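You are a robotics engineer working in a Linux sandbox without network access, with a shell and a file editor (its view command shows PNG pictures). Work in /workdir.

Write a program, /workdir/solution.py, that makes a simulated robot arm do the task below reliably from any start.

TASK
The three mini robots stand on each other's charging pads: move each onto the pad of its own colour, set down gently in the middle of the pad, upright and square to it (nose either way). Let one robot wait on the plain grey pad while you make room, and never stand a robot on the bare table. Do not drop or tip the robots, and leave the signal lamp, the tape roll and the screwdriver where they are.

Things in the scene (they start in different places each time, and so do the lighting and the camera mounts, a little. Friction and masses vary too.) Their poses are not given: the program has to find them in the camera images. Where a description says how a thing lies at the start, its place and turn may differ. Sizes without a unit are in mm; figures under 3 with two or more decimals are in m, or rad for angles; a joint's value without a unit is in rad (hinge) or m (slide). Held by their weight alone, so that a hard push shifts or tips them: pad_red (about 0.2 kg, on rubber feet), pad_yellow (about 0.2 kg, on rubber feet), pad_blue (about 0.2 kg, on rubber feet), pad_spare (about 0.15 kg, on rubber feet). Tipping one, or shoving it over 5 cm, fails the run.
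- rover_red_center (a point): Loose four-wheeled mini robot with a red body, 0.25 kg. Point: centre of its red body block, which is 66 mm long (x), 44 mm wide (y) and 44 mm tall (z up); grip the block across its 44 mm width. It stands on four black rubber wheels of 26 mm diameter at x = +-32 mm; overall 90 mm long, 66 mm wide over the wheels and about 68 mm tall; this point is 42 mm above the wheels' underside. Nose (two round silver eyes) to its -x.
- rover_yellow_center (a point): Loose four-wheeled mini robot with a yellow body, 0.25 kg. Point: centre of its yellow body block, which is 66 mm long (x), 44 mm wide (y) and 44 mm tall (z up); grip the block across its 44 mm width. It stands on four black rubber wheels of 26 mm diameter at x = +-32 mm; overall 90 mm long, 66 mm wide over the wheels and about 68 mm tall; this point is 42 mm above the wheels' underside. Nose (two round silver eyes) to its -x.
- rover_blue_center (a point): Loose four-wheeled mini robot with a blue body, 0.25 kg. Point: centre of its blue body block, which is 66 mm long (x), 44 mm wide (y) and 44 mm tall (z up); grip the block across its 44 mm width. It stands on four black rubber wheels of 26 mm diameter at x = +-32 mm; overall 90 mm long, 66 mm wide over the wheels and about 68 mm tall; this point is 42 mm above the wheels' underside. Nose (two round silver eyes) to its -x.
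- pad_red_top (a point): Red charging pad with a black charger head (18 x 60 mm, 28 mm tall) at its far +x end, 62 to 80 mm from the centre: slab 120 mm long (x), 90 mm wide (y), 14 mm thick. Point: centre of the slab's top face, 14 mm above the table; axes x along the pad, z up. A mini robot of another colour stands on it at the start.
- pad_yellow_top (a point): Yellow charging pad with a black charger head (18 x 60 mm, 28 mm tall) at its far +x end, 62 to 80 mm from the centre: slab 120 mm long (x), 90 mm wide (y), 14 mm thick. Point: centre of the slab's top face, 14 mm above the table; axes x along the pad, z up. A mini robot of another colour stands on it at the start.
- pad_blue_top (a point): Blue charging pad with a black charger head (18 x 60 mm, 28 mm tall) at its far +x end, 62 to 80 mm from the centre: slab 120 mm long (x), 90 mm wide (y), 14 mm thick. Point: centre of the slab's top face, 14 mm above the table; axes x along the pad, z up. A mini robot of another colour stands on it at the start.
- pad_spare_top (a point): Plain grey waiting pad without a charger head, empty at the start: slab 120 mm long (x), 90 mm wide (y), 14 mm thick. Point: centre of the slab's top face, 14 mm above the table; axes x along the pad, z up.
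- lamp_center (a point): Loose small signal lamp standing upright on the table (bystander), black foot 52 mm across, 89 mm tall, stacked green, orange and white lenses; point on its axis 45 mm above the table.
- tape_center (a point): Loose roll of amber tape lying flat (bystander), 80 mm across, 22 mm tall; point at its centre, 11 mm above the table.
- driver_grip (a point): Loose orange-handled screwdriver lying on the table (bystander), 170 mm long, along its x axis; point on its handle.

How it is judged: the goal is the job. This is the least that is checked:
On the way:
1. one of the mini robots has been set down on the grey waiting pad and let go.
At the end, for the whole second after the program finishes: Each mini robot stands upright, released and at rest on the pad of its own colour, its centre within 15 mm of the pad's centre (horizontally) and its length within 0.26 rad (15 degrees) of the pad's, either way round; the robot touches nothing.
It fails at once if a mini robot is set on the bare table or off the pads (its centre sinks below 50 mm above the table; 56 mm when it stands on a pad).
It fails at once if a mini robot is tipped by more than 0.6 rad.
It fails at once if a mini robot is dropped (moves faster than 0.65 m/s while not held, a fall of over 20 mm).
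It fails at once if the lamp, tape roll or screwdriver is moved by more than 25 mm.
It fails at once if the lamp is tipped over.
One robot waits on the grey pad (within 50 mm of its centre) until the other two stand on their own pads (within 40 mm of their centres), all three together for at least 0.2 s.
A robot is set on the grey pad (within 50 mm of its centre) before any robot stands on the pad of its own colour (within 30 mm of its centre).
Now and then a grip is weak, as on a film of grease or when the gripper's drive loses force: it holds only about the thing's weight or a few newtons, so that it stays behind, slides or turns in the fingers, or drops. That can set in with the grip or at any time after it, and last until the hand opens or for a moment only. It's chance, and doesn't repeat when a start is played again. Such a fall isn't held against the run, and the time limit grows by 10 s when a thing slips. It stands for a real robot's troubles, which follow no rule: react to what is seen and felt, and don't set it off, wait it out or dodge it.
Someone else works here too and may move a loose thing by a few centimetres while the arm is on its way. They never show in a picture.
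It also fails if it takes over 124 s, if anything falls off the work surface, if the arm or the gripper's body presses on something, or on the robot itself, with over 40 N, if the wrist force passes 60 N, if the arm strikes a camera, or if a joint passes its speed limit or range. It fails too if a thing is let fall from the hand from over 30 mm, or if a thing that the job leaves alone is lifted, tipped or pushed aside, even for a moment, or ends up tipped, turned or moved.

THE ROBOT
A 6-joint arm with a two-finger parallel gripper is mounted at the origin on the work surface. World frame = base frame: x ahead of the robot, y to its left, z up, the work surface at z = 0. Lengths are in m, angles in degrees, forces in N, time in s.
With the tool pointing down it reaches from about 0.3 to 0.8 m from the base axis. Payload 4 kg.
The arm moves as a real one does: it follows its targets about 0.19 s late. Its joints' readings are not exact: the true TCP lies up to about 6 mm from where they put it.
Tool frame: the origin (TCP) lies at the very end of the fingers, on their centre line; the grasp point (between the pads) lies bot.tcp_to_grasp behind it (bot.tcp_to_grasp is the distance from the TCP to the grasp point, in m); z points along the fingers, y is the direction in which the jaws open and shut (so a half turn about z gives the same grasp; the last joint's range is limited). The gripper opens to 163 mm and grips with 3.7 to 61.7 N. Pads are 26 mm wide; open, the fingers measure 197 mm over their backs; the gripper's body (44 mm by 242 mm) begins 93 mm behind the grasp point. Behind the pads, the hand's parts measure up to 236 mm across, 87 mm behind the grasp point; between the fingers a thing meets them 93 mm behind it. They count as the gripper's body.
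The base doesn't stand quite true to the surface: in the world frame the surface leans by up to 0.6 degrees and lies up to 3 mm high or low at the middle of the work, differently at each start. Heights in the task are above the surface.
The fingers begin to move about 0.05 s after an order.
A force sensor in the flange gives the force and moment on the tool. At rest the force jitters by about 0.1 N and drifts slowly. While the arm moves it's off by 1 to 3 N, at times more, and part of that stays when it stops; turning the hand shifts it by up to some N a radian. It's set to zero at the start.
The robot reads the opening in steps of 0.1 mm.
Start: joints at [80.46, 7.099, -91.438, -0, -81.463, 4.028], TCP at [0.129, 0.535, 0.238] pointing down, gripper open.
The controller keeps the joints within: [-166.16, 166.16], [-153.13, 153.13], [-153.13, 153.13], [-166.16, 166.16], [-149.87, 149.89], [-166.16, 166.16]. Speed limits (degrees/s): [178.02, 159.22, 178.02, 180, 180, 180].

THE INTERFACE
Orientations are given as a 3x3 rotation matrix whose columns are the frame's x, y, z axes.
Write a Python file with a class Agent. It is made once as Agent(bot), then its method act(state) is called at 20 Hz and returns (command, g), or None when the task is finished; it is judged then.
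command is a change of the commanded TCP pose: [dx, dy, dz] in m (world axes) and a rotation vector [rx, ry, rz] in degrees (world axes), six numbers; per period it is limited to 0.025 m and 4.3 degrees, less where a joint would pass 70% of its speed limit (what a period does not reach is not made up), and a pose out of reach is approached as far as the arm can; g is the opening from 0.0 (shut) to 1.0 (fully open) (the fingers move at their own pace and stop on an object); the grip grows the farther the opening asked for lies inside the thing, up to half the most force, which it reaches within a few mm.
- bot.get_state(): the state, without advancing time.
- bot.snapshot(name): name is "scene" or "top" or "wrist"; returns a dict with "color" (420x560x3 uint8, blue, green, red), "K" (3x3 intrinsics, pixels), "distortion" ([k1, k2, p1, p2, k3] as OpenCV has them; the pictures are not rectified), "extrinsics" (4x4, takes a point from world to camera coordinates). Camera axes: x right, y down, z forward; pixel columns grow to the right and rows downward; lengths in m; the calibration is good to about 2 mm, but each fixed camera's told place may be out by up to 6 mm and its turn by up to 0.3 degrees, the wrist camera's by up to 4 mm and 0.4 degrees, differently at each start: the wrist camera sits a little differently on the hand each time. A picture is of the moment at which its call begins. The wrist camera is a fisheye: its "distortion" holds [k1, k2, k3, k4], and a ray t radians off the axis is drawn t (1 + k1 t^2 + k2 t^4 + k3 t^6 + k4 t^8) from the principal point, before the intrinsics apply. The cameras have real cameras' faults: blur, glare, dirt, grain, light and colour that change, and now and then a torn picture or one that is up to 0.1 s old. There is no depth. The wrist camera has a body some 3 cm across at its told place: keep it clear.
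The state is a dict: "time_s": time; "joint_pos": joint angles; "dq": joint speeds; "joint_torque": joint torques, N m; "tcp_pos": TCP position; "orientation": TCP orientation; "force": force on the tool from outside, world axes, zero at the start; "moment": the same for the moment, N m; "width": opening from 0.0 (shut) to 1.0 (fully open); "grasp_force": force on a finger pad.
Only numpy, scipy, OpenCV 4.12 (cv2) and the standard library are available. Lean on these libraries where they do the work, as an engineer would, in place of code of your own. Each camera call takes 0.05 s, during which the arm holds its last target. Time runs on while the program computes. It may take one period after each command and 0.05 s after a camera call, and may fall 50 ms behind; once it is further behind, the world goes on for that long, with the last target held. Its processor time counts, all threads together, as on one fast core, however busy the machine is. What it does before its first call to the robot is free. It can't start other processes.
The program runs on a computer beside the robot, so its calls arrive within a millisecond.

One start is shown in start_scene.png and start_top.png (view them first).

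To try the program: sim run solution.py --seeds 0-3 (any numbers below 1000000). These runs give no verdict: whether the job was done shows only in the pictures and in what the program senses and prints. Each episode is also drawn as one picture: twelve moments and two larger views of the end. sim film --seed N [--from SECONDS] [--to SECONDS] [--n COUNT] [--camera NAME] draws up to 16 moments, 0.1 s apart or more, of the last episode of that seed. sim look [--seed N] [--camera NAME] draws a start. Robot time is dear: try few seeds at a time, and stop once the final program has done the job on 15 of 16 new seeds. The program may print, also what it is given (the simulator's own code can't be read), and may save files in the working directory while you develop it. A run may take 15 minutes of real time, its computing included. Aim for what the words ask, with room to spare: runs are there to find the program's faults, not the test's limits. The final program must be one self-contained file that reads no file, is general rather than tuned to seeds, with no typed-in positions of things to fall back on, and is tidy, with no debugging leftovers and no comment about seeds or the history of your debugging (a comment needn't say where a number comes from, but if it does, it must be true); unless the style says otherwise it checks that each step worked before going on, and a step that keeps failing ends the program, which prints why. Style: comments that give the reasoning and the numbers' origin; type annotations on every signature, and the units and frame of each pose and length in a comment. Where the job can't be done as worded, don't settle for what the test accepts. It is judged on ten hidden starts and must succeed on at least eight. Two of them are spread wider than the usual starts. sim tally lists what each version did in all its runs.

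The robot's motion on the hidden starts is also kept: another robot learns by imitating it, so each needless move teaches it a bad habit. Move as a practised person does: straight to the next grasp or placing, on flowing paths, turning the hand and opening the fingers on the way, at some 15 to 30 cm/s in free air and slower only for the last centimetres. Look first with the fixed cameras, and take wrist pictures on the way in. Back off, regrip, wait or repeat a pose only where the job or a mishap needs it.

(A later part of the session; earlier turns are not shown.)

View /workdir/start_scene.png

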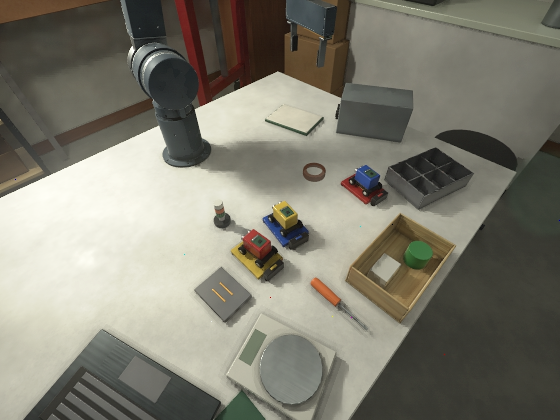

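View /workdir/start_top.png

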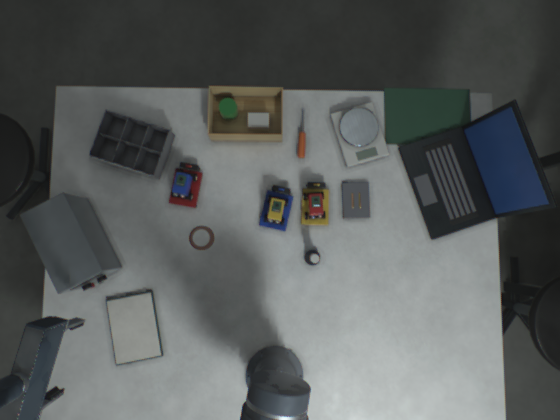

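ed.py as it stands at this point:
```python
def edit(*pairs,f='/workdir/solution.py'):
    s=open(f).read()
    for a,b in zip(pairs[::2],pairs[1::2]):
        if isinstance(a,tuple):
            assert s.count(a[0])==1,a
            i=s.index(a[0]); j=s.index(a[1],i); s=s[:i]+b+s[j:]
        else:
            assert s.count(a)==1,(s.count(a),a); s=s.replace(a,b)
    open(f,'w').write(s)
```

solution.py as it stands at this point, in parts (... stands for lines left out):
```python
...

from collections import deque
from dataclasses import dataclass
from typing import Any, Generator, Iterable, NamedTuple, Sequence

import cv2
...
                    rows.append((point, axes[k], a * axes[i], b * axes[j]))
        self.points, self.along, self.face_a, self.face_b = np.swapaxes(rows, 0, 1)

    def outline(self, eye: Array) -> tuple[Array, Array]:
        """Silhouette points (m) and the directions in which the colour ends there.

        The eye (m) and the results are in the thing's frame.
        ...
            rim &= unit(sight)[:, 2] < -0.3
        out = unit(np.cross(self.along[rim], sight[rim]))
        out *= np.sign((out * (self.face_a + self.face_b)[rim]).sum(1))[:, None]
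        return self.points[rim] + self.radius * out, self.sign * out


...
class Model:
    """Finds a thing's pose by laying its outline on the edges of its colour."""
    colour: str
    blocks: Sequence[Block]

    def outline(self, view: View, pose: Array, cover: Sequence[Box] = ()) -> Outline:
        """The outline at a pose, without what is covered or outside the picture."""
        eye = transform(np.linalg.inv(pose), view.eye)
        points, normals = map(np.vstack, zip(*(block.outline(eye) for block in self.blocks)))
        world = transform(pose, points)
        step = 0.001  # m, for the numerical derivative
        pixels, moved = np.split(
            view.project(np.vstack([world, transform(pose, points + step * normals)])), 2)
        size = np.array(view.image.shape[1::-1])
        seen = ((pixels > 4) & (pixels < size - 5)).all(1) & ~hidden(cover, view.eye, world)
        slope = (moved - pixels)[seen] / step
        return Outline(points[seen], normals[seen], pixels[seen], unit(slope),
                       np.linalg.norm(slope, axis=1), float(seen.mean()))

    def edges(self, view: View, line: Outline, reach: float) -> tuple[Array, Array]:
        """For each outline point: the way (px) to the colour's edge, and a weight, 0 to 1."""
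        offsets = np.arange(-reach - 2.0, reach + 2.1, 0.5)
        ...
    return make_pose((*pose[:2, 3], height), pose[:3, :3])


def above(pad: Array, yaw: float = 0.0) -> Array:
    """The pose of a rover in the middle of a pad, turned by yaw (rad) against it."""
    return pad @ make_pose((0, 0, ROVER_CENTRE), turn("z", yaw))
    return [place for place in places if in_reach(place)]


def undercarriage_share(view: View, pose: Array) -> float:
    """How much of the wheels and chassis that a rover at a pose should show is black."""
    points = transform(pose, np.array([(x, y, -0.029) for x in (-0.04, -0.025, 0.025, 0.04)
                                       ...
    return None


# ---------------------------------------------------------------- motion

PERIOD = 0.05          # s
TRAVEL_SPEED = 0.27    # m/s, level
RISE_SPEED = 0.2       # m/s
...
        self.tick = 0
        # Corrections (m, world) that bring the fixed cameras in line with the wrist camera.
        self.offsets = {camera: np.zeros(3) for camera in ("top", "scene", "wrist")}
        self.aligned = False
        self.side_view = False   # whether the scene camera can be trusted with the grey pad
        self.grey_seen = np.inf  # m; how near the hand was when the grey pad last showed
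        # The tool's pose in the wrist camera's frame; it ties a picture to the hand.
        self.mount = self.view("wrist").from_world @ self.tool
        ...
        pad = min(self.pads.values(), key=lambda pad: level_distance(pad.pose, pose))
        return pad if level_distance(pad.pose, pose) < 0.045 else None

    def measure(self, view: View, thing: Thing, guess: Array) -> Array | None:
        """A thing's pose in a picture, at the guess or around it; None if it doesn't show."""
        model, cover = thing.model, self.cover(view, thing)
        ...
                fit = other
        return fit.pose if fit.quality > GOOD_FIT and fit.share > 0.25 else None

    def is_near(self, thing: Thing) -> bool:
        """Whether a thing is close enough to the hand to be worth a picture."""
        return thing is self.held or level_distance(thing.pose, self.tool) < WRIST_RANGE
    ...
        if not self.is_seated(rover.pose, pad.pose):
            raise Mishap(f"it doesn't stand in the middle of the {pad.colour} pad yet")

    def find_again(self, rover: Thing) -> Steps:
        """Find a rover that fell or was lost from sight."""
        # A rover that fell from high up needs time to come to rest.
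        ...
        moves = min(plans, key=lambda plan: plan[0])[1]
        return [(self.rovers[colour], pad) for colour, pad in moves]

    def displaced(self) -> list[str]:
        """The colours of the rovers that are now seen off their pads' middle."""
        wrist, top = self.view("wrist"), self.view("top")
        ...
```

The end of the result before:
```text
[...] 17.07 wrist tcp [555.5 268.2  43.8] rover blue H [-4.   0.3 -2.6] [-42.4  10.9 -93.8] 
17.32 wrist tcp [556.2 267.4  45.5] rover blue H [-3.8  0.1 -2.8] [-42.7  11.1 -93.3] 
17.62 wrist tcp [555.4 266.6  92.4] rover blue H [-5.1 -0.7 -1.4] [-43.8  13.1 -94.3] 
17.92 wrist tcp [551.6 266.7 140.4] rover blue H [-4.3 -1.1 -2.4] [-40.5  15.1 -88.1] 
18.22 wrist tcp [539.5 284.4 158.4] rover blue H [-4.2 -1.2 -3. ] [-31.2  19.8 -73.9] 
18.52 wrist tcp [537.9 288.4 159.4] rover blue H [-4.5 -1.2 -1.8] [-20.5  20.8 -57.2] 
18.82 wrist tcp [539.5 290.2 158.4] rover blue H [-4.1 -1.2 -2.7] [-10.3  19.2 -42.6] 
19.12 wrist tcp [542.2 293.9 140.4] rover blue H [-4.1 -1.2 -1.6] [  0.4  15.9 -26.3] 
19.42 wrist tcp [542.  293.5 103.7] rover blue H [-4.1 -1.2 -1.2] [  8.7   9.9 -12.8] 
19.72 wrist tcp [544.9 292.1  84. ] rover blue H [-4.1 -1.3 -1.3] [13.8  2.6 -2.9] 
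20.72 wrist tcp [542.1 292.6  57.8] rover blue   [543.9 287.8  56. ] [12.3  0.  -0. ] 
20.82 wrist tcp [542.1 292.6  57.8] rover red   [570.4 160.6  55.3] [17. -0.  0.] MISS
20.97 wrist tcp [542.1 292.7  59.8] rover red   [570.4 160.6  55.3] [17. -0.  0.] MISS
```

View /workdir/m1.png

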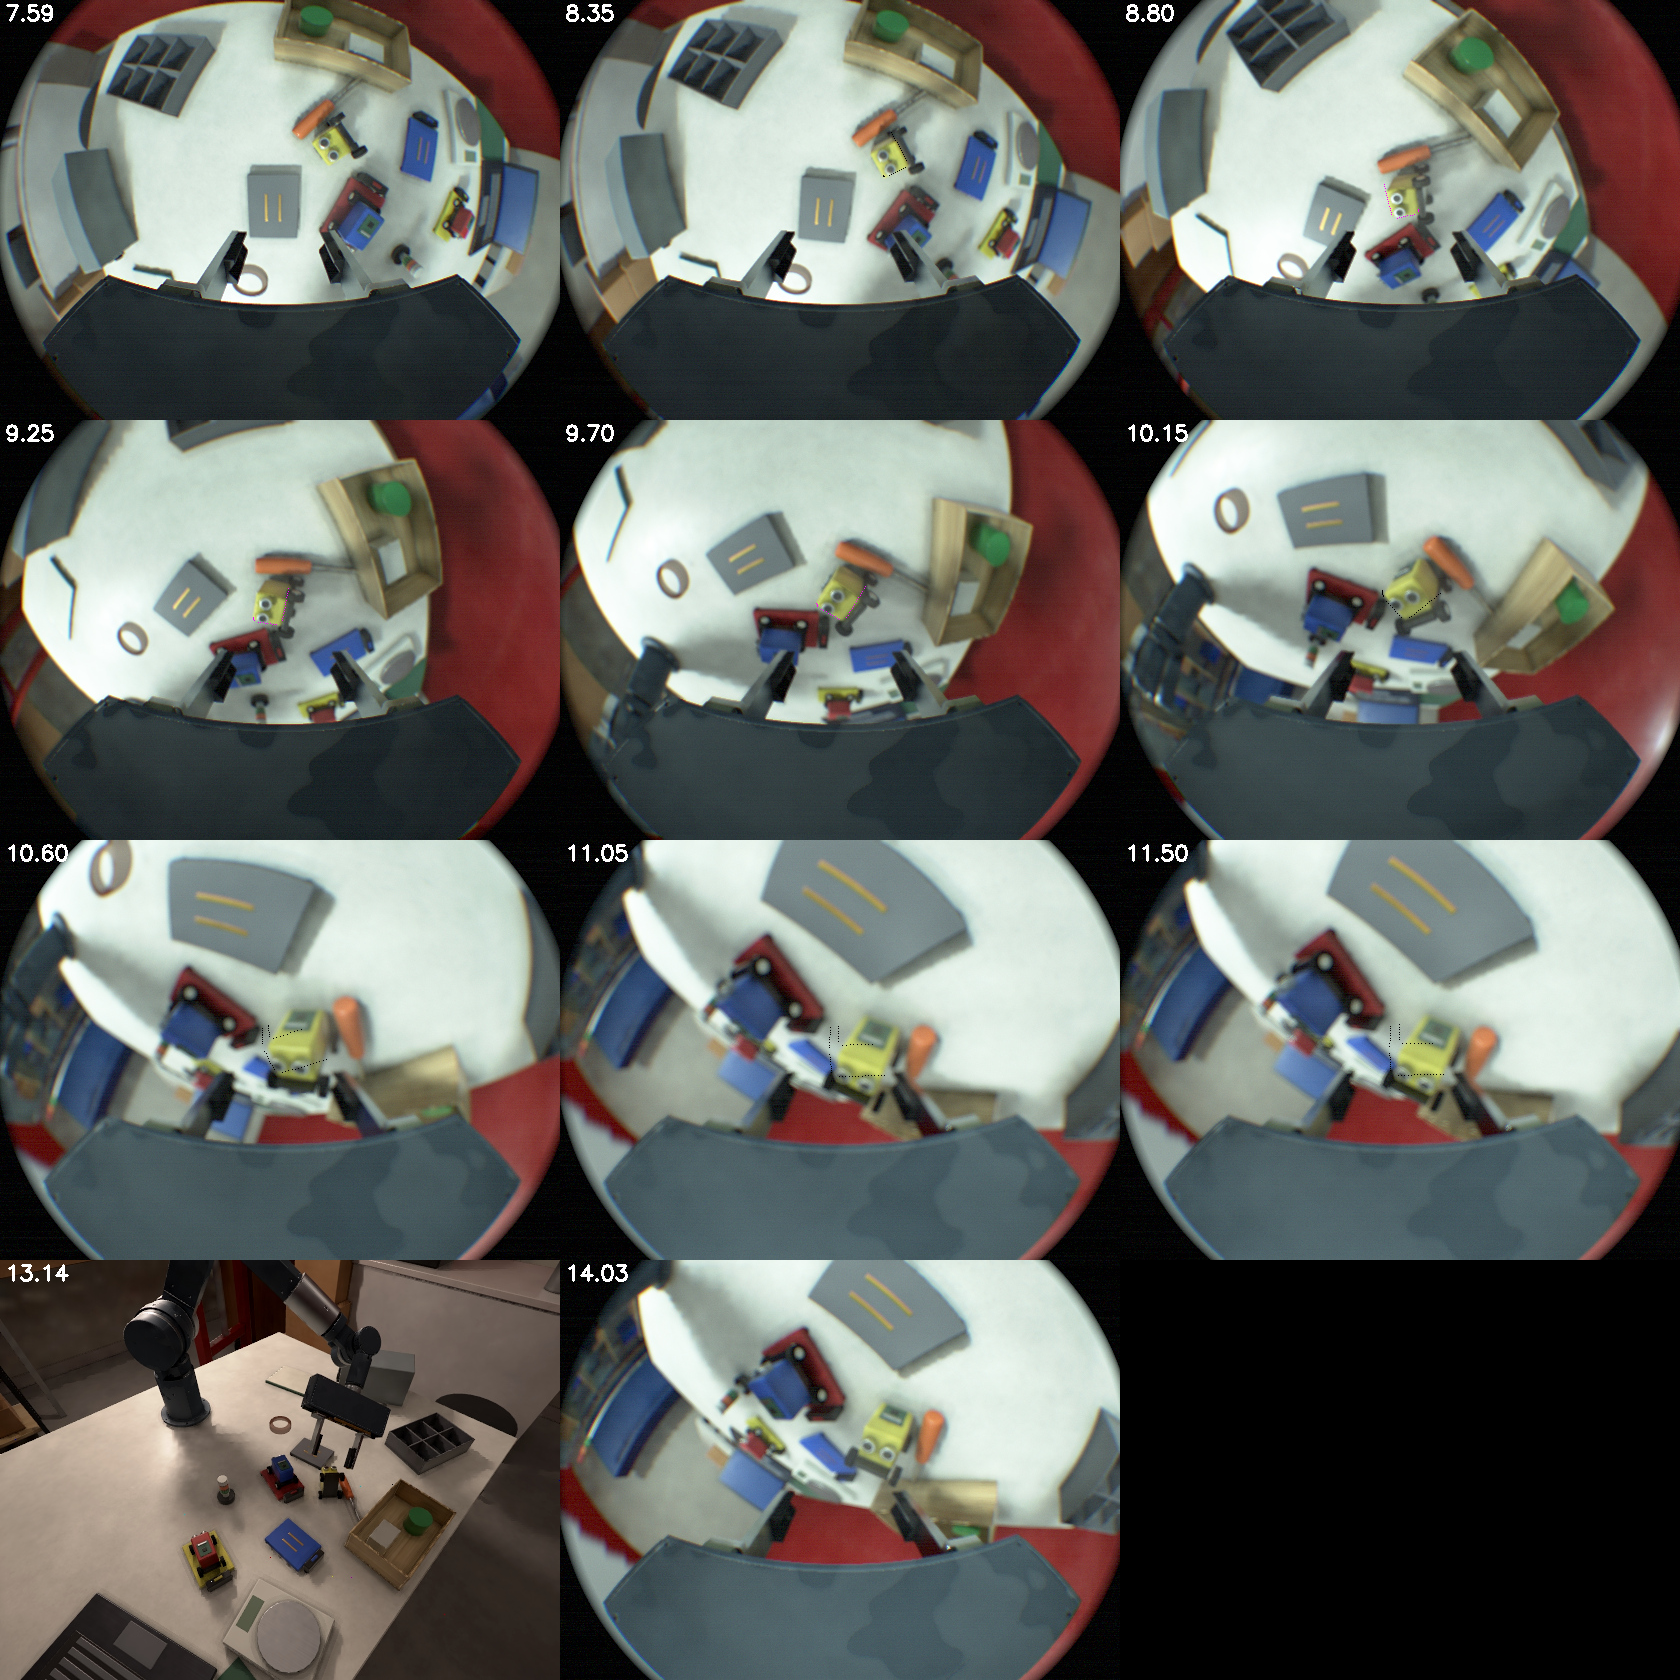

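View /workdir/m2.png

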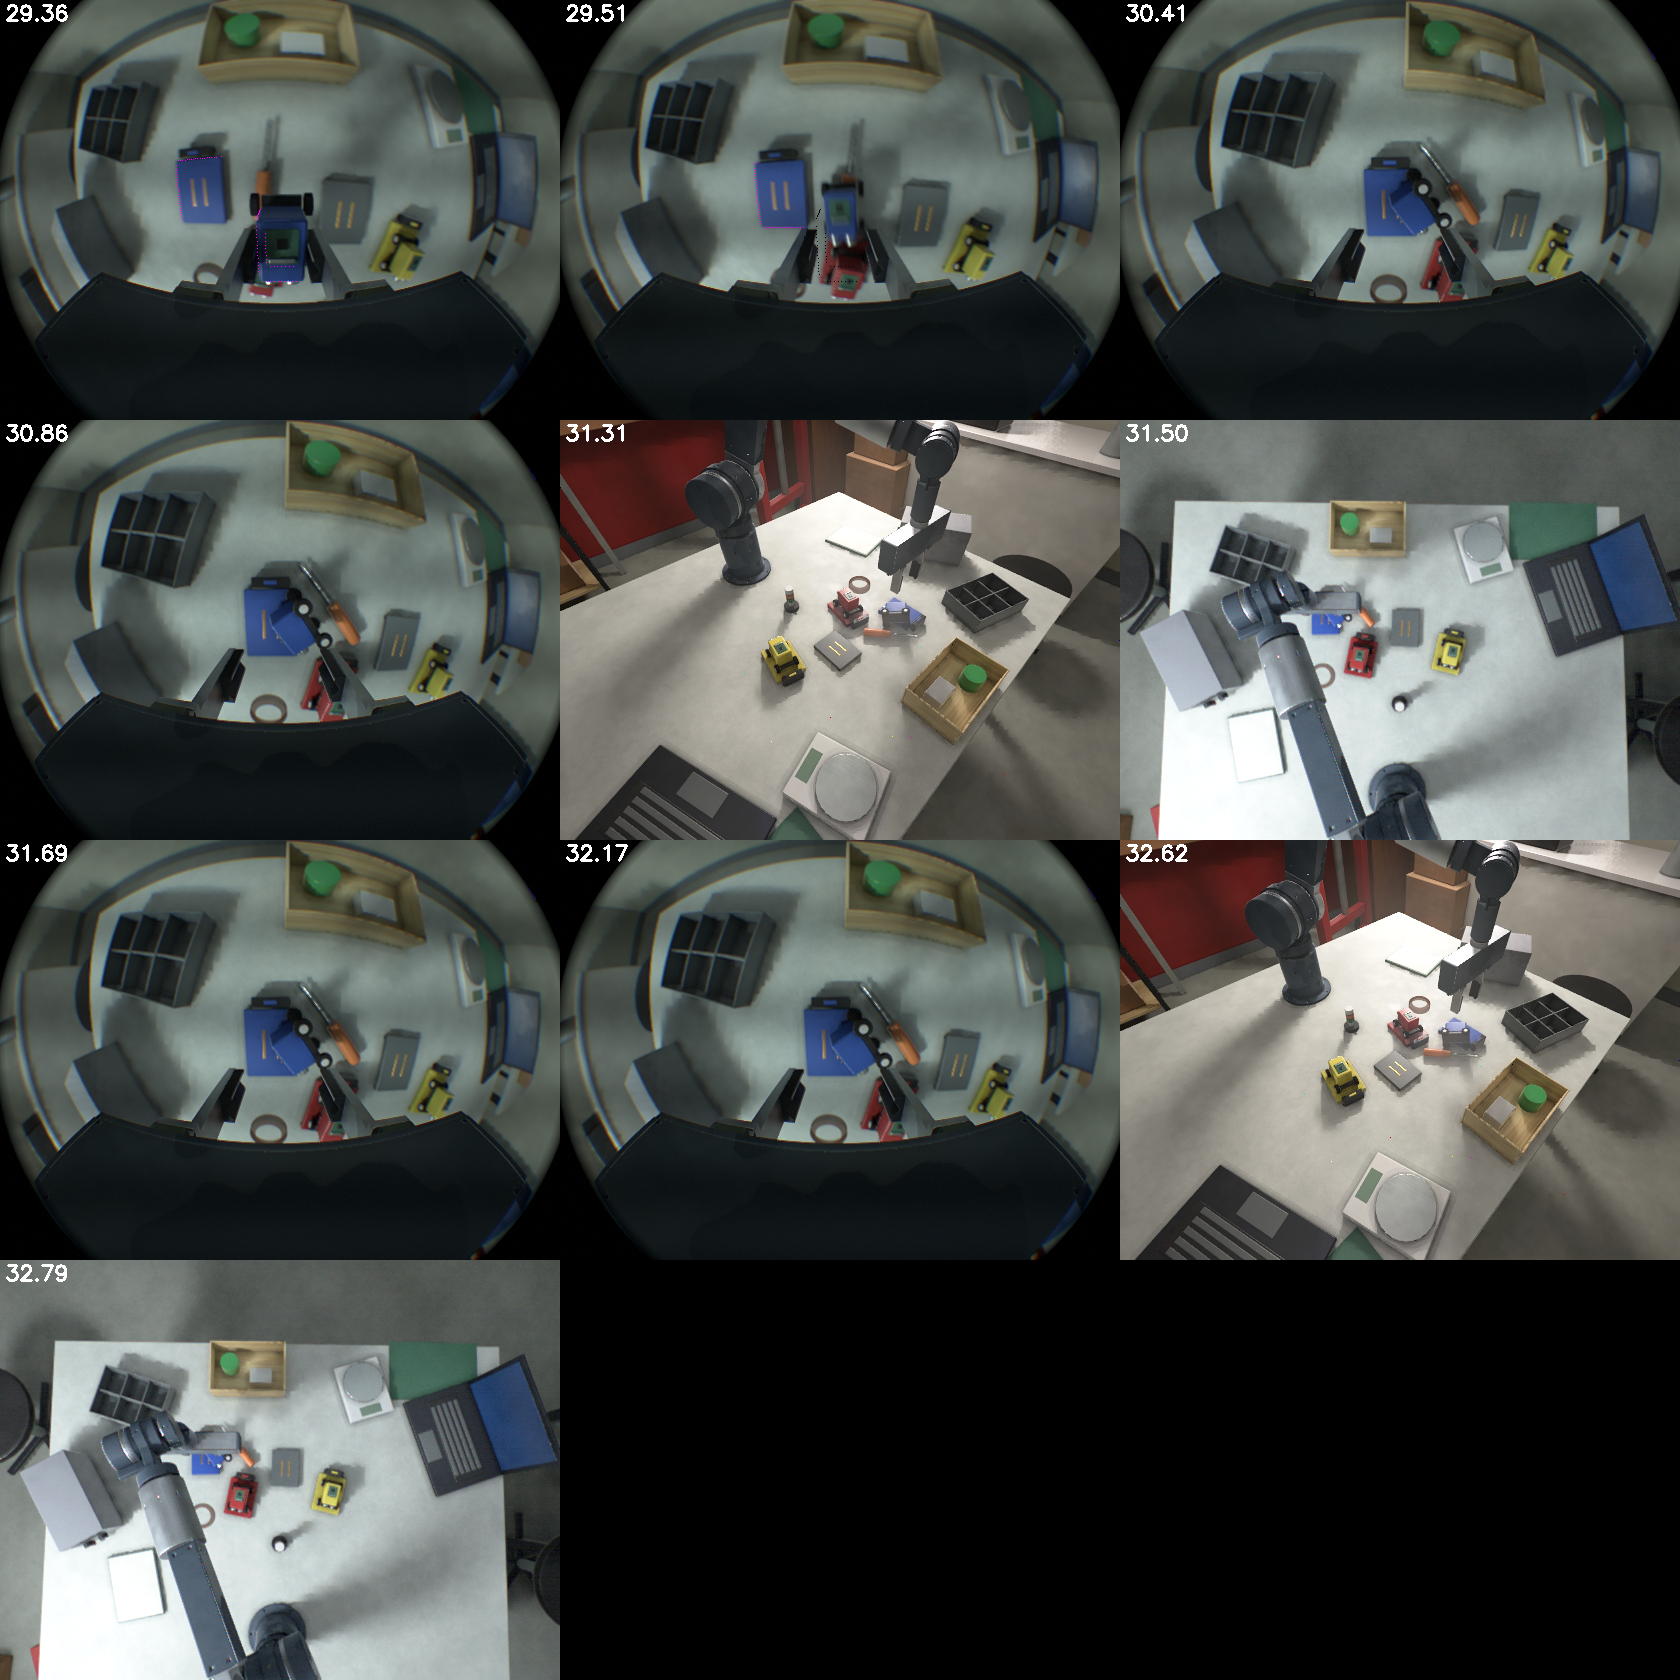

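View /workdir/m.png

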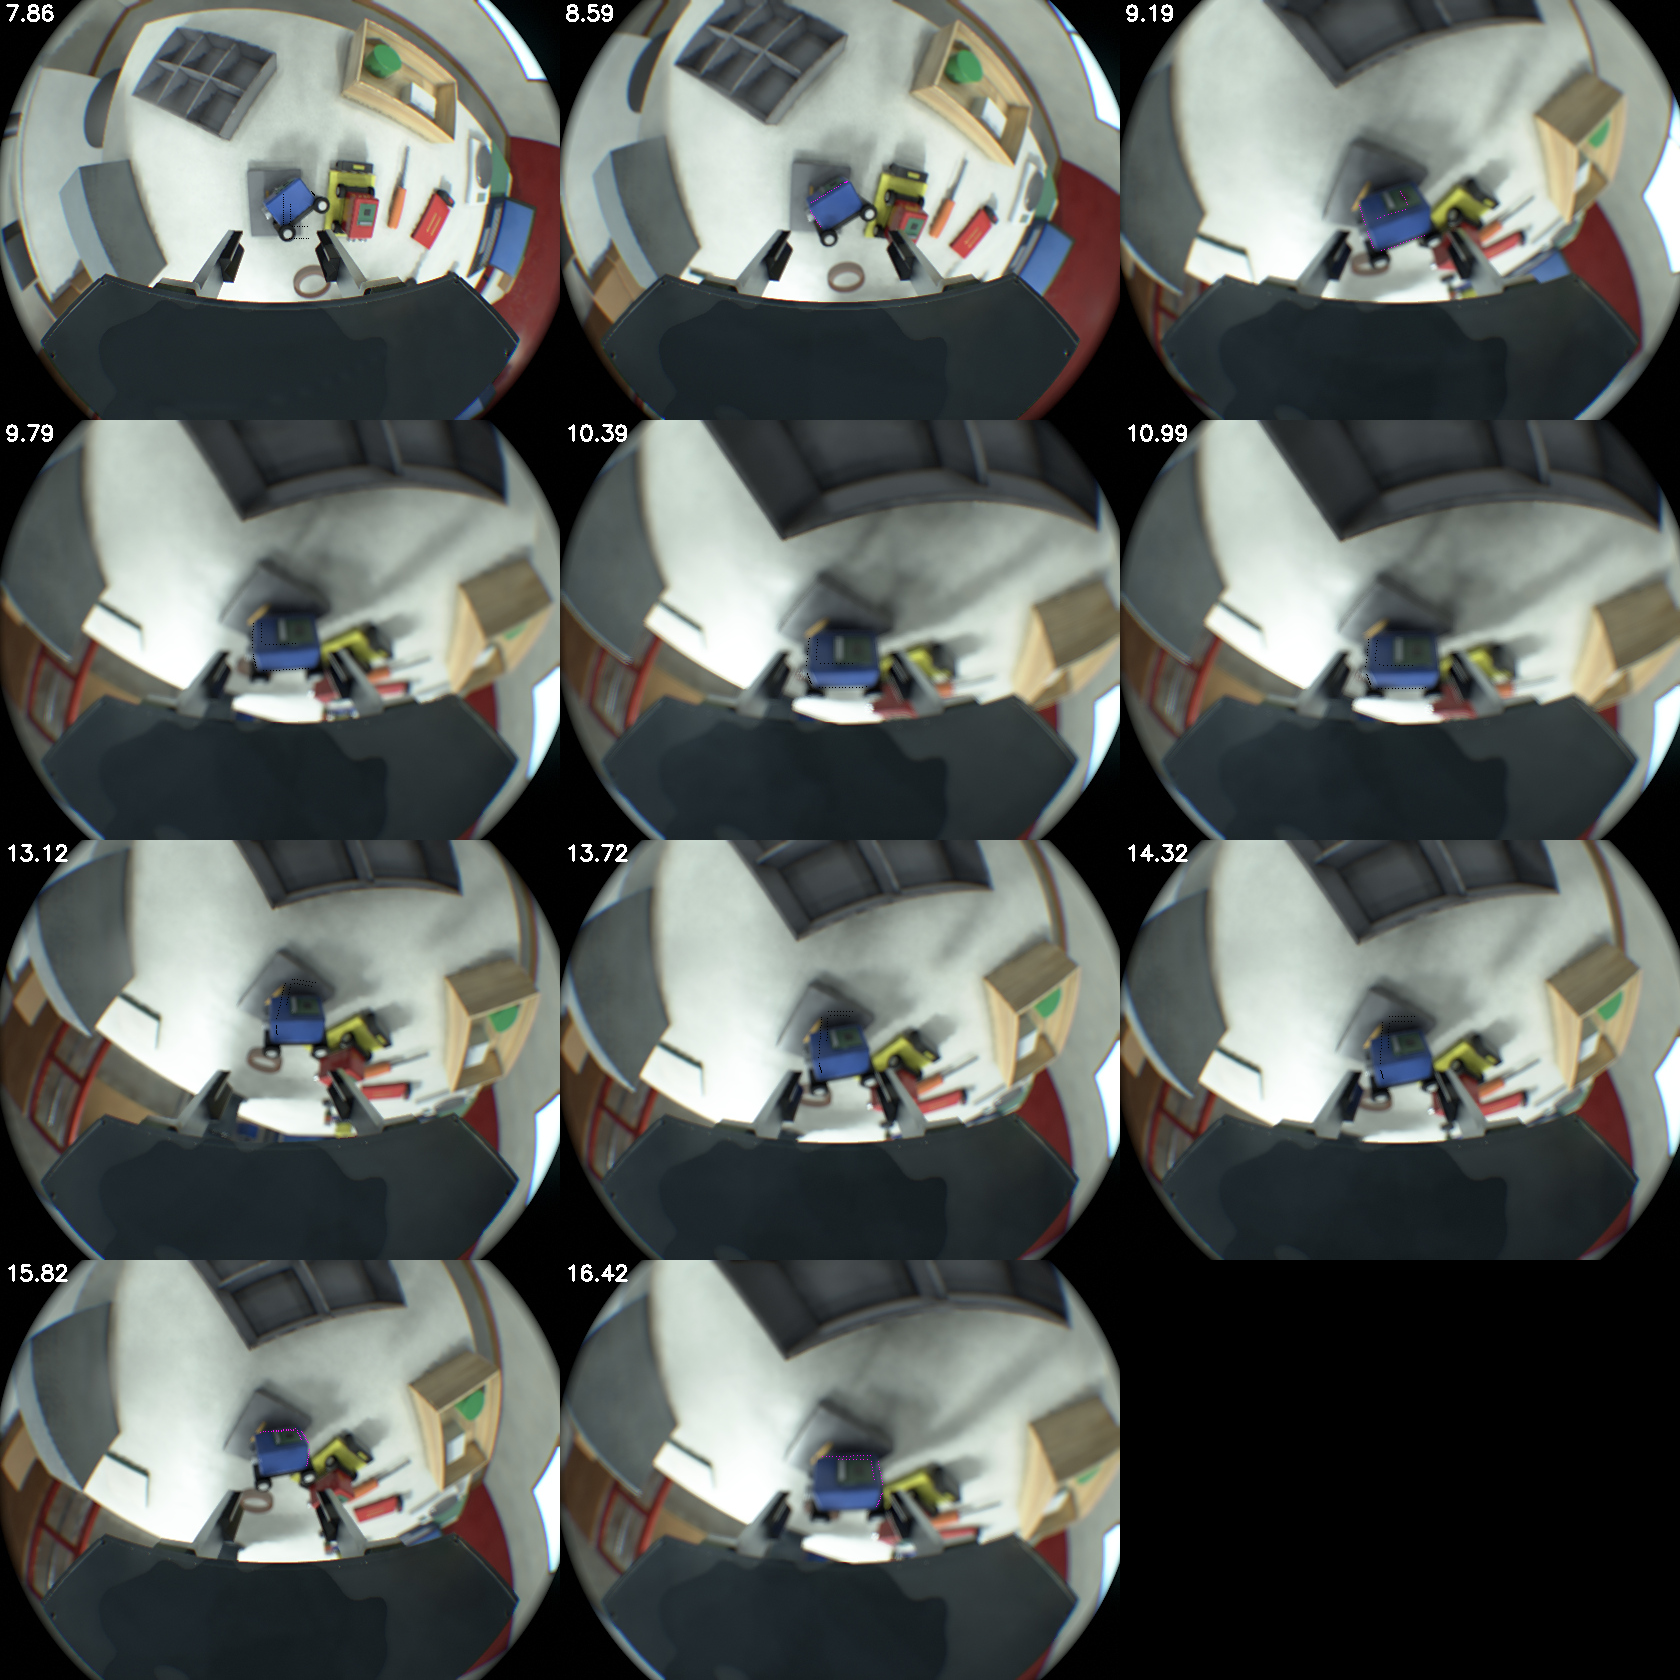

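```bash
cd /workdir; python3 - <<'E'
from ed import edit
edit(('def undercarriage_share(','\n\n# ---------------------------------------------------------------- motion'),'''# A rover's parts for painting it: centre and half size (m, rover's frame), and how each
# weighs the evidence of (the body's colour, black, anything but the body's colour).
PARTS = [((0, 0, 0), BODY_HALF, (1, 0, 0)),
         ((0.006, 0, 0.023), (0.018, 0.014, 0.001), (0, 0, 1)),  # board
         ((0, 0, -0.028), (0.043, 0.024, 0.006), (0, 1, 0)),     # chassis
         *(((x, y, -0.029), (0.011, 0.0045, 0.011), (0, 0.7, 0))  # wheels, which have pale hubs
           for x in (-0.032, 0.032) for y in (-0.0285, 0.0285))]
PART_CORNERS = np.array([centre + np.array(list(product((-1, 1), repeat=3))) * half
                         for centre, half, _ in PARTS])


class Likeness:
    """Compares painted rovers with a picture around a place (m, world).

    Outlines alone can't tell how a fallen rover lies, since its body is nearly a cube.
    """

    def __init__(self, view: View, model: Model, place: Array, cover: Sequence[Box]) -> None:
        self.view = view
        # A rover is at most 60 mm in radius and may be as far again from the place.
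        centre, aside = view.project(np.array([place, place + 0.12 * view.from_world[0, :3]]))
        half = int(np.clip(np.linalg.norm(aside - centre), 30, 150))
        self.corner = np.rint(centre) - half  # px
        pixels = self.corner + np.dstack(np.meshgrid(*[np.arange(2 * half)] * 2))
        points = view.points_at(pixels, PAD_TOP)
        tint = sample_at(view.tint(model.colour), pixels)
        black = np.clip((0.45 - sample_at(view.image, pixels).max(2)) / 0.2, 0, 1) * (1 - tint)
        # What is to be expected without the rover says nothing: the colour of its own pad.
        own = hidden(model.backdrop, view.eye, 2 * points - view.eye).reshape(tint.shape)
        self.evidence = np.dstack([tint - np.where(own, 1, 0.5), black - np.where(own, 0.3, 0.5),
                                   np.where(own, 0.7, 0.3) - tint]).astype(np.float32)
        self.evidence[hidden(cover, view.eye, points).reshape(tint.shape)] = 0

    def match(self, pose: Array, slide: bool) -> tuple[float, Array]:
        """The evidence (px) for a pose, and that pose, slid level to the best spot if asked."""
        corners = transform(pose, PART_CORNERS)
        pixels = self.view.project(corners.reshape(-1, 3)).reshape(-1, 8, 2) - self.corner
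        low = np.floor(pixels.min((0, 1))).astype(int)
        size = np.ceil(pixels.max((0, 1))).astype(int) - low + 1
        if low.min() < 0 or (low + size).max() > len(self.evidence):
            return -np.inf, pose
        painting = np.zeros((size[1], size[0], 3), np.float32)
        for k in np.argsort(-np.linalg.norm(corners.mean(1) - self.view.eye, axis=1)):
            hull = cv2.convexHull(np.rint(pixels[k] - low).astype(np.int32))
            cv2.fillConvexPoly(painting, hull, PARTS[k][2])
        if not slide:
            window = self.evidence[low[1]:low[1] + size[1], low[0]:low[0] + size[0]]
            return float((window * painting).sum()), pose
        _, score, _, spot = cv2.minMaxLoc(cv2.matchTemplate(self.evidence, painting, cv2.TM_CCORR))
        pixel = self.view.project(pose[:3, 3])[0] + spot - low
        return score, make_pose(self.view.points_at(pixel, pose[2, 3])[0], pose[:3, :3])


def find_fallen(model: Model, view: View, place: Array, cover: Sequence[Box]) -> Array | None:
    """The pose of a rover that stands, leans or lies near a place (m, world), if any."""
    # Turns (rad) and centre heights (m, between table and pad): upright, on a side, on an end.
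    attitudes = [(np.eye(3), 0.049), (turn("x", 1.7), 0.038), (turn("y", np.pi / 2), 0.05)]
    likeness, found = Likeness(view, model, place, cover), []
    for attitude, height in attitudes:
        matches = [likeness.match(make_pose((*place[:2], height), turn("z", yaw) @ attitude), True)
                   for yaw in np.radians(np.arange(0, 360, 15))]
        for _, guess in sorted(matches, key=lambda match: -match[0])[:3]:
            for start in (guess, end_for_end(guess)):
                fit = model.fit(view, start, TUMBLED, cover, reaches=(5, 4, 3, 2))
                score, _ = likeness.match(fit.pose, False)
                if fit.quality > 0.45 and fit.share > 0.5 and score > 0:
                    found.append((score * (1 + fit.quality), fit.pose))
    return max(found, key=lambda entry: entry[0])[1] if found else None
''',
'def above(pad','''def end_for_end(rover: Array) -> Array:
    """A rover's pose with nose and tail swapped."""
    return rover @ make_pose((0, 0, 0), turn("z", np.pi))


def above(pad''',
"from typing import","from itertools import product\nfrom typing import",
'''    blocks: Sequence[Block]
''','''    blocks: Sequence[Block]
    backdrop: Sequence[Box] = ()  # things of the same colour, against which it has no outline
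''',
'''        points, normals = map(np.vstack, zip(*(block.outline(eye) for block in self.blocks)))
''','''        points, normals, signs = map(np.concatenate,
                                     zip(*(block.outline(eye) for block in self.blocks)))
''',
'''        slope = (moved - pixels)[seen] / step
''','''        share = float(seen.mean())
        seen &= (signs < 0) | ~hidden(self.backdrop, view.eye, 3 * world - 2 * view.eye)
        slope = (moved - pixels)[seen] / step
''',"axis=1), float(seen.mean()))","axis=1), share)",
'''-> tuple[Array, Array]:
        """Silhouette points (m) and the directions in which the colour ends there.''','''-> tuple[Array, Array, Array]:
        """Silhouette points (m), the directions in which the colour ends there, and the sign.''',
"self.radius * out, self.sign * out","self.radius * out, self.sign * out, np.full(len(out), self.sign)",
('    def measure(','    def is_near('),'''    def model_of(self, thing: Thing) -> Model:
        """A thing's model; a loose rover's knows that its body blends with its own pad."""
        pad = self.pads[thing.colour]
        if thing is pad or thing is self.held:
            return thing.model
        return Model(thing.colour, thing.model.blocks,
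                     [Box(pad.pose, (-0.063, -0.048, -PAD_TOP), (0.063, 0.048, 0))])

    def measure(self, view: View, thing: Thing, guess: Array) -> Array | None:
        """A thing's pose in a picture, at the guess or around it; None if it doesn't show."""
        model, cover = self.model_of(thing), self.cover(view, thing)
        if thing.colour == GREY:
            fit = find_strips(view, guess, MOVED_BY, cover)
            return fit.pose if fit.quality > GOOD_STRIPS and fit.share > 0.6 else None
        if thing is self.held:
            freedom = HELD if abs(thing.pose[1, 1]) > 0.7 else TUMBLED
        elif lean(guess) > PLUMB:
            freedom = TUMBLED
        else:
            # Height comes only from wrist pictures that no carried rover obstructs.
            guess = levelled(guess)
            freedom = STANDING if view.fisheye and not self.held else LEVEL
        loose = view.fisheye and thing is self.rovers[thing.colour] and thing is not self.held
        fit = model.fit(view, guess, freedom, cover)
        if fit.quality < 0.8:
            # It may have been moved or turned, or its nose mistaken after a fall.
            turned = [make_pose(guess[:3, 3], turn("z", yaw) @ guess[:3, :3])
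                      for yaw in (0, -0.25, 0.25)] + [end_for_end(guess)] * loose
            for pose in model.search(view, turned, MOVED_BY, 1, cover):
                other = model.fit(view, pose, freedom, cover)
                if other.quality > fit.quality + 0.1 and other.share > 0.25:
                    fit = other
        if fit.quality < 0.7 and loose:
            # It may lean, with a wheel off the pad.
            other = model.fit(view, fit.pose, TUMBLED, cover, reaches=(5, 4, 3, 2))
            if other.quality > fit.quality + 0.15:
                fit = other
        return fit.pose if fit.quality > GOOD_FIT and fit.share > 0.25 else None

''',
('    def find_again(','    def move('),'''    def spot_fallen(self, view: View, rover: Thing) -> Array | None:
        """The pose of a lost rover in a picture, if it shows."""
        beneath, own_pad = self.pad_under(rover.pose), self.pads[rover.colour]
        if beneath and view.fisheye and lean(rover.pose) < TIPPED:
            # Most often it has stayed on, or dropped straight onto, the pad below.
            guess = at_height(levelled(rover.pose), above(beneath.pose)[2, 3])
            pose = self.measure(view, rover, guess)
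            if pose is not None and level_distance(pose, beneath.pose) < 0.02:
                return pose
        places = sorted([*colour_patches(view, own_pad), own_pad.position],
                        key=lambda place: np.linalg.norm(place - rover.position))
        found = (find_fallen(self.model_of(rover), view, place, self.cover(view, rover))
                 for place in places[:3])
        return next((pose for pose in found if pose is not None), None)

    def find_again(self, rover: Thing) -> Steps:
        """Find a rover that fell or was lost from sight."""
        # A rover that fell from high up needs time to come to rest.
        fell = rover.position[2] > TALLEST
        self.knocked |= bool(fell)
        yield from self.pause(0.6 if fell else 0.1)
        for camera in ("wrist", "wrist", "scene", "top") * 2:
            pose = self.spot_fallen(self.view(camera), rover)
            if pose is not None:
                rover.restart(pose)
                return
            yield from self.rise(EMPTY_CRUISE)
            yield from self.pause(0.1)
        raise GiveUp(f"the {rover.colour} rover is not to be found in a pose it can be gripped in")

''',
"        self.aligned = False\n","        self.aligned = False\n        self.knocked = False     # whether a falling rover may have hit another\n",
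)
s=open('solution.py').read()
s=s[:s.index("    def displaced(")]+'''    def displaced(self, rovers: Iterable[Thing]) -> list[Thing]:
        """Which of some rovers no longer stand in the middle of their own pads."""
        wrist, top = self.view("wrist"), self.view("top")
        off = []
        for rover in rovers:
            pad, sightings = self.pads[rover.colour], []
            for view in (wrist, top) if self.is_near(pad) else (top,):
                # Measuring both in one picture cancels that camera's own error.
                poses = [self.measure(view, thing, thing.pose) for thing in (rover, pad)]
                if all(pose is not None for pose in poses):
                    sightings.append(poses)
            if sightings and not any(self.is_seated(*poses) for poses in sightings):
                rover.restart(sightings[0][0])
                pad.restart(sightings[0][1])
                off.append(rover)
            elif not sightings and self.knocked:
                # Usually the arm just hides it, but after a fall it may be gone.
                off.append(rover)
        self.knocked = False
        return off

    def put_right(self, rovers: Sequence[Thing]) -> Steps:
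        """Look at some placed rovers from above, and re-place those that were disturbed."""
        for _ in range(TRIES):
            yield from self.rise(EMPTY_CRUISE)
            off = self.displaced(rovers)
            if not off:
                return
            for rover in off:
                yield from self.move(rover, self.pads[rover.colour])
        raise GiveUp("the rovers don't stay in the middle of their pads")

    def run(self) -> Steps:
        """The whole job."""
        yield from self.survey()
        *first_moves, last_move = self.plan()
        for rover, pad in first_moves:
            yield from self.move(rover, pad)
        if self.knocked:
            # The waiting rover may leave the grey pad only while the others are in place.
            yield from self.put_right([rover for rover, _ in first_moves[1:]])
        yield from self.move(*last_move)
        yield from self.put_right(list(self.rovers.values()))
'''
open('solution.py','w').write(s)
E
cat > t4.py <<'E'
from solution import *
import pickle,time,sys
np.set_printoptions(precision=0,suppress=True,linewidth=200)
cases=eval(sys.argv[1])
out=[]
for id,col,ts in cases:
    L,I,M=pickle.load(open(f'data/r_{id}.pkl','rb'))
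    for i in I: i[2]['color']=cv2.imdecode(i[2]['color'],1)
    pads,rovers=find_things(View(I[1][2],False,I[-1][4] if I[-1][1]=='top' else np.zeros(3)))
    for t in ts:
        n=int(np.argmin([abs(i[0]-t) for i in I])); _,cam,shot,st,off=I[n]
        for m in M:
            if m[2]=='pad' and m[7] and m[0]<t and m[3]!=GREY: pads[m[3]].pose=m[6]
        last=[m for m in M if m[2]=='rover' and m[3]==col and m[0]<=t+.01][-1]
        a=Agent.__new__(Agent);a.pads,a.rovers,a.held,a.state=pads,rovers,None,st
        a.mount=np.array(I[0][2]['extrinsics'])@make_pose(I[0][3]['tcp_pos'],I[0][3]['orientation'])
        for m in M:
            if m[2]=='rover' and m[7] and m[0]<t: rovers[m[3]].pose=m[6]
        v=View(shot,cam=='wrist',off); t0=time.process_time()
        p=a.spot_fallen(v,rovers[col]); dt=time.process_time()-t0
        k=4; c=v.project((rovers[col].pose if p is None else p)[:3,3])[0]; 
        x=cv2.resize(cv2.getRectSubPix(shot['color'],(101,101),tuple(c)),None,fx=k,fy=k,interpolation=cv2.INTER_CUBIC)
        if p is not None:
            F=a.model_of(rovers[col]).fit(v,p,TUMBLED,a.cover(v,rovers[col]))
            print(id,t,cam,p[:3,3]*1e3,Rotation.from_matrix(p[:3,:3]).as_euler('ZYX',degrees=True),round(F.quality,2),round(dt,2))
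            for C in transform(p,PART_CORNERS): cv2.polylines(x,[cv2.convexHull(((v.project(C)-c+50.5)*k).astype('i4'))],True,(255,0,255))
        else: print(id,t,cam,None,round(dt,2))
        out.append(x)
out+=[out[0]*0]*(-len(out)%4)
cv2.imwrite('m.png',np.vstack([np.hstack(out[i:i+4]) for i in range(0,len(out),4)]))
E
cat > cases.txt <<'E'
[('518e1d','yellow',(7.59,9.25,13.14,14.03)),('c0f3ff','blue',(6.4,30.41,31.31,31.5)),('dd3738','blue',(7.86,12.48,12.93,48.2)),('dd3738','red',(26.3,)),('dd3738','yellow',(36.4,)),('c0f3ff','red',(12.6,)),('c0f3ff','yellow',(22.4,))]
E
OMP_NUM_THREADS=1 python3 t4.py "$(cat cases.txt)"
```

View /workdir/m.png

```text
518e1d 7.59 wrist [613.  98.  34.] [ -40.   76. -180.] 0.97 0.21
518e1d 9.25 wrist None 0.36
518e1d 13.14 scene [616.  87.  46.] [ -35.   86. -172.] 0.48 0.16
518e1d 14.03 wrist [621. 103.  40.] [ -43.   70. -180.] 0.8 0.29
c0f3ff 6.4 wrist [525. -20.  61.] [-10.   0.  -0.] 0.94 0.0
c0f3ff 30.41 wrist [566. 204.  51.] [-146.  -87.   92.] 0.97 0.24
c0f3ff 31.31 scene None 0.16
c0f3ff 31.5 top None 0.13
dd3738 7.86 wrist [559. 268.  45.] [-38.   8. -99.] 1.0 0.27
dd3738 12.48 wrist [558. 267.  50.] [-42.  12. -95.] 0.8 0.28
dd3738 12.93 scene [565. 278.  42.] [-49.   2. -69.] 0.95 0.15
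dd3738 48.2 wrist [ 378. -309.   51.] [-6.  3.  2.] 0.97 0.51
dd3738 26.3 wrist [579. -12.  41.] [-10.  -0.   0.] 0.98 0.26
dd3738 36.4 wrist [463. 107.  44.] [90.  3. -1.] 0.85 0.21
c0f3ff 12.6 wrist [438.  49.  47.] [-46.  17.   2.] 0.97 0.22
c0f3ff 22.4 wrist [ 461. -121.   47.] [ -4.   0. -11.] 0.83 0.25
```

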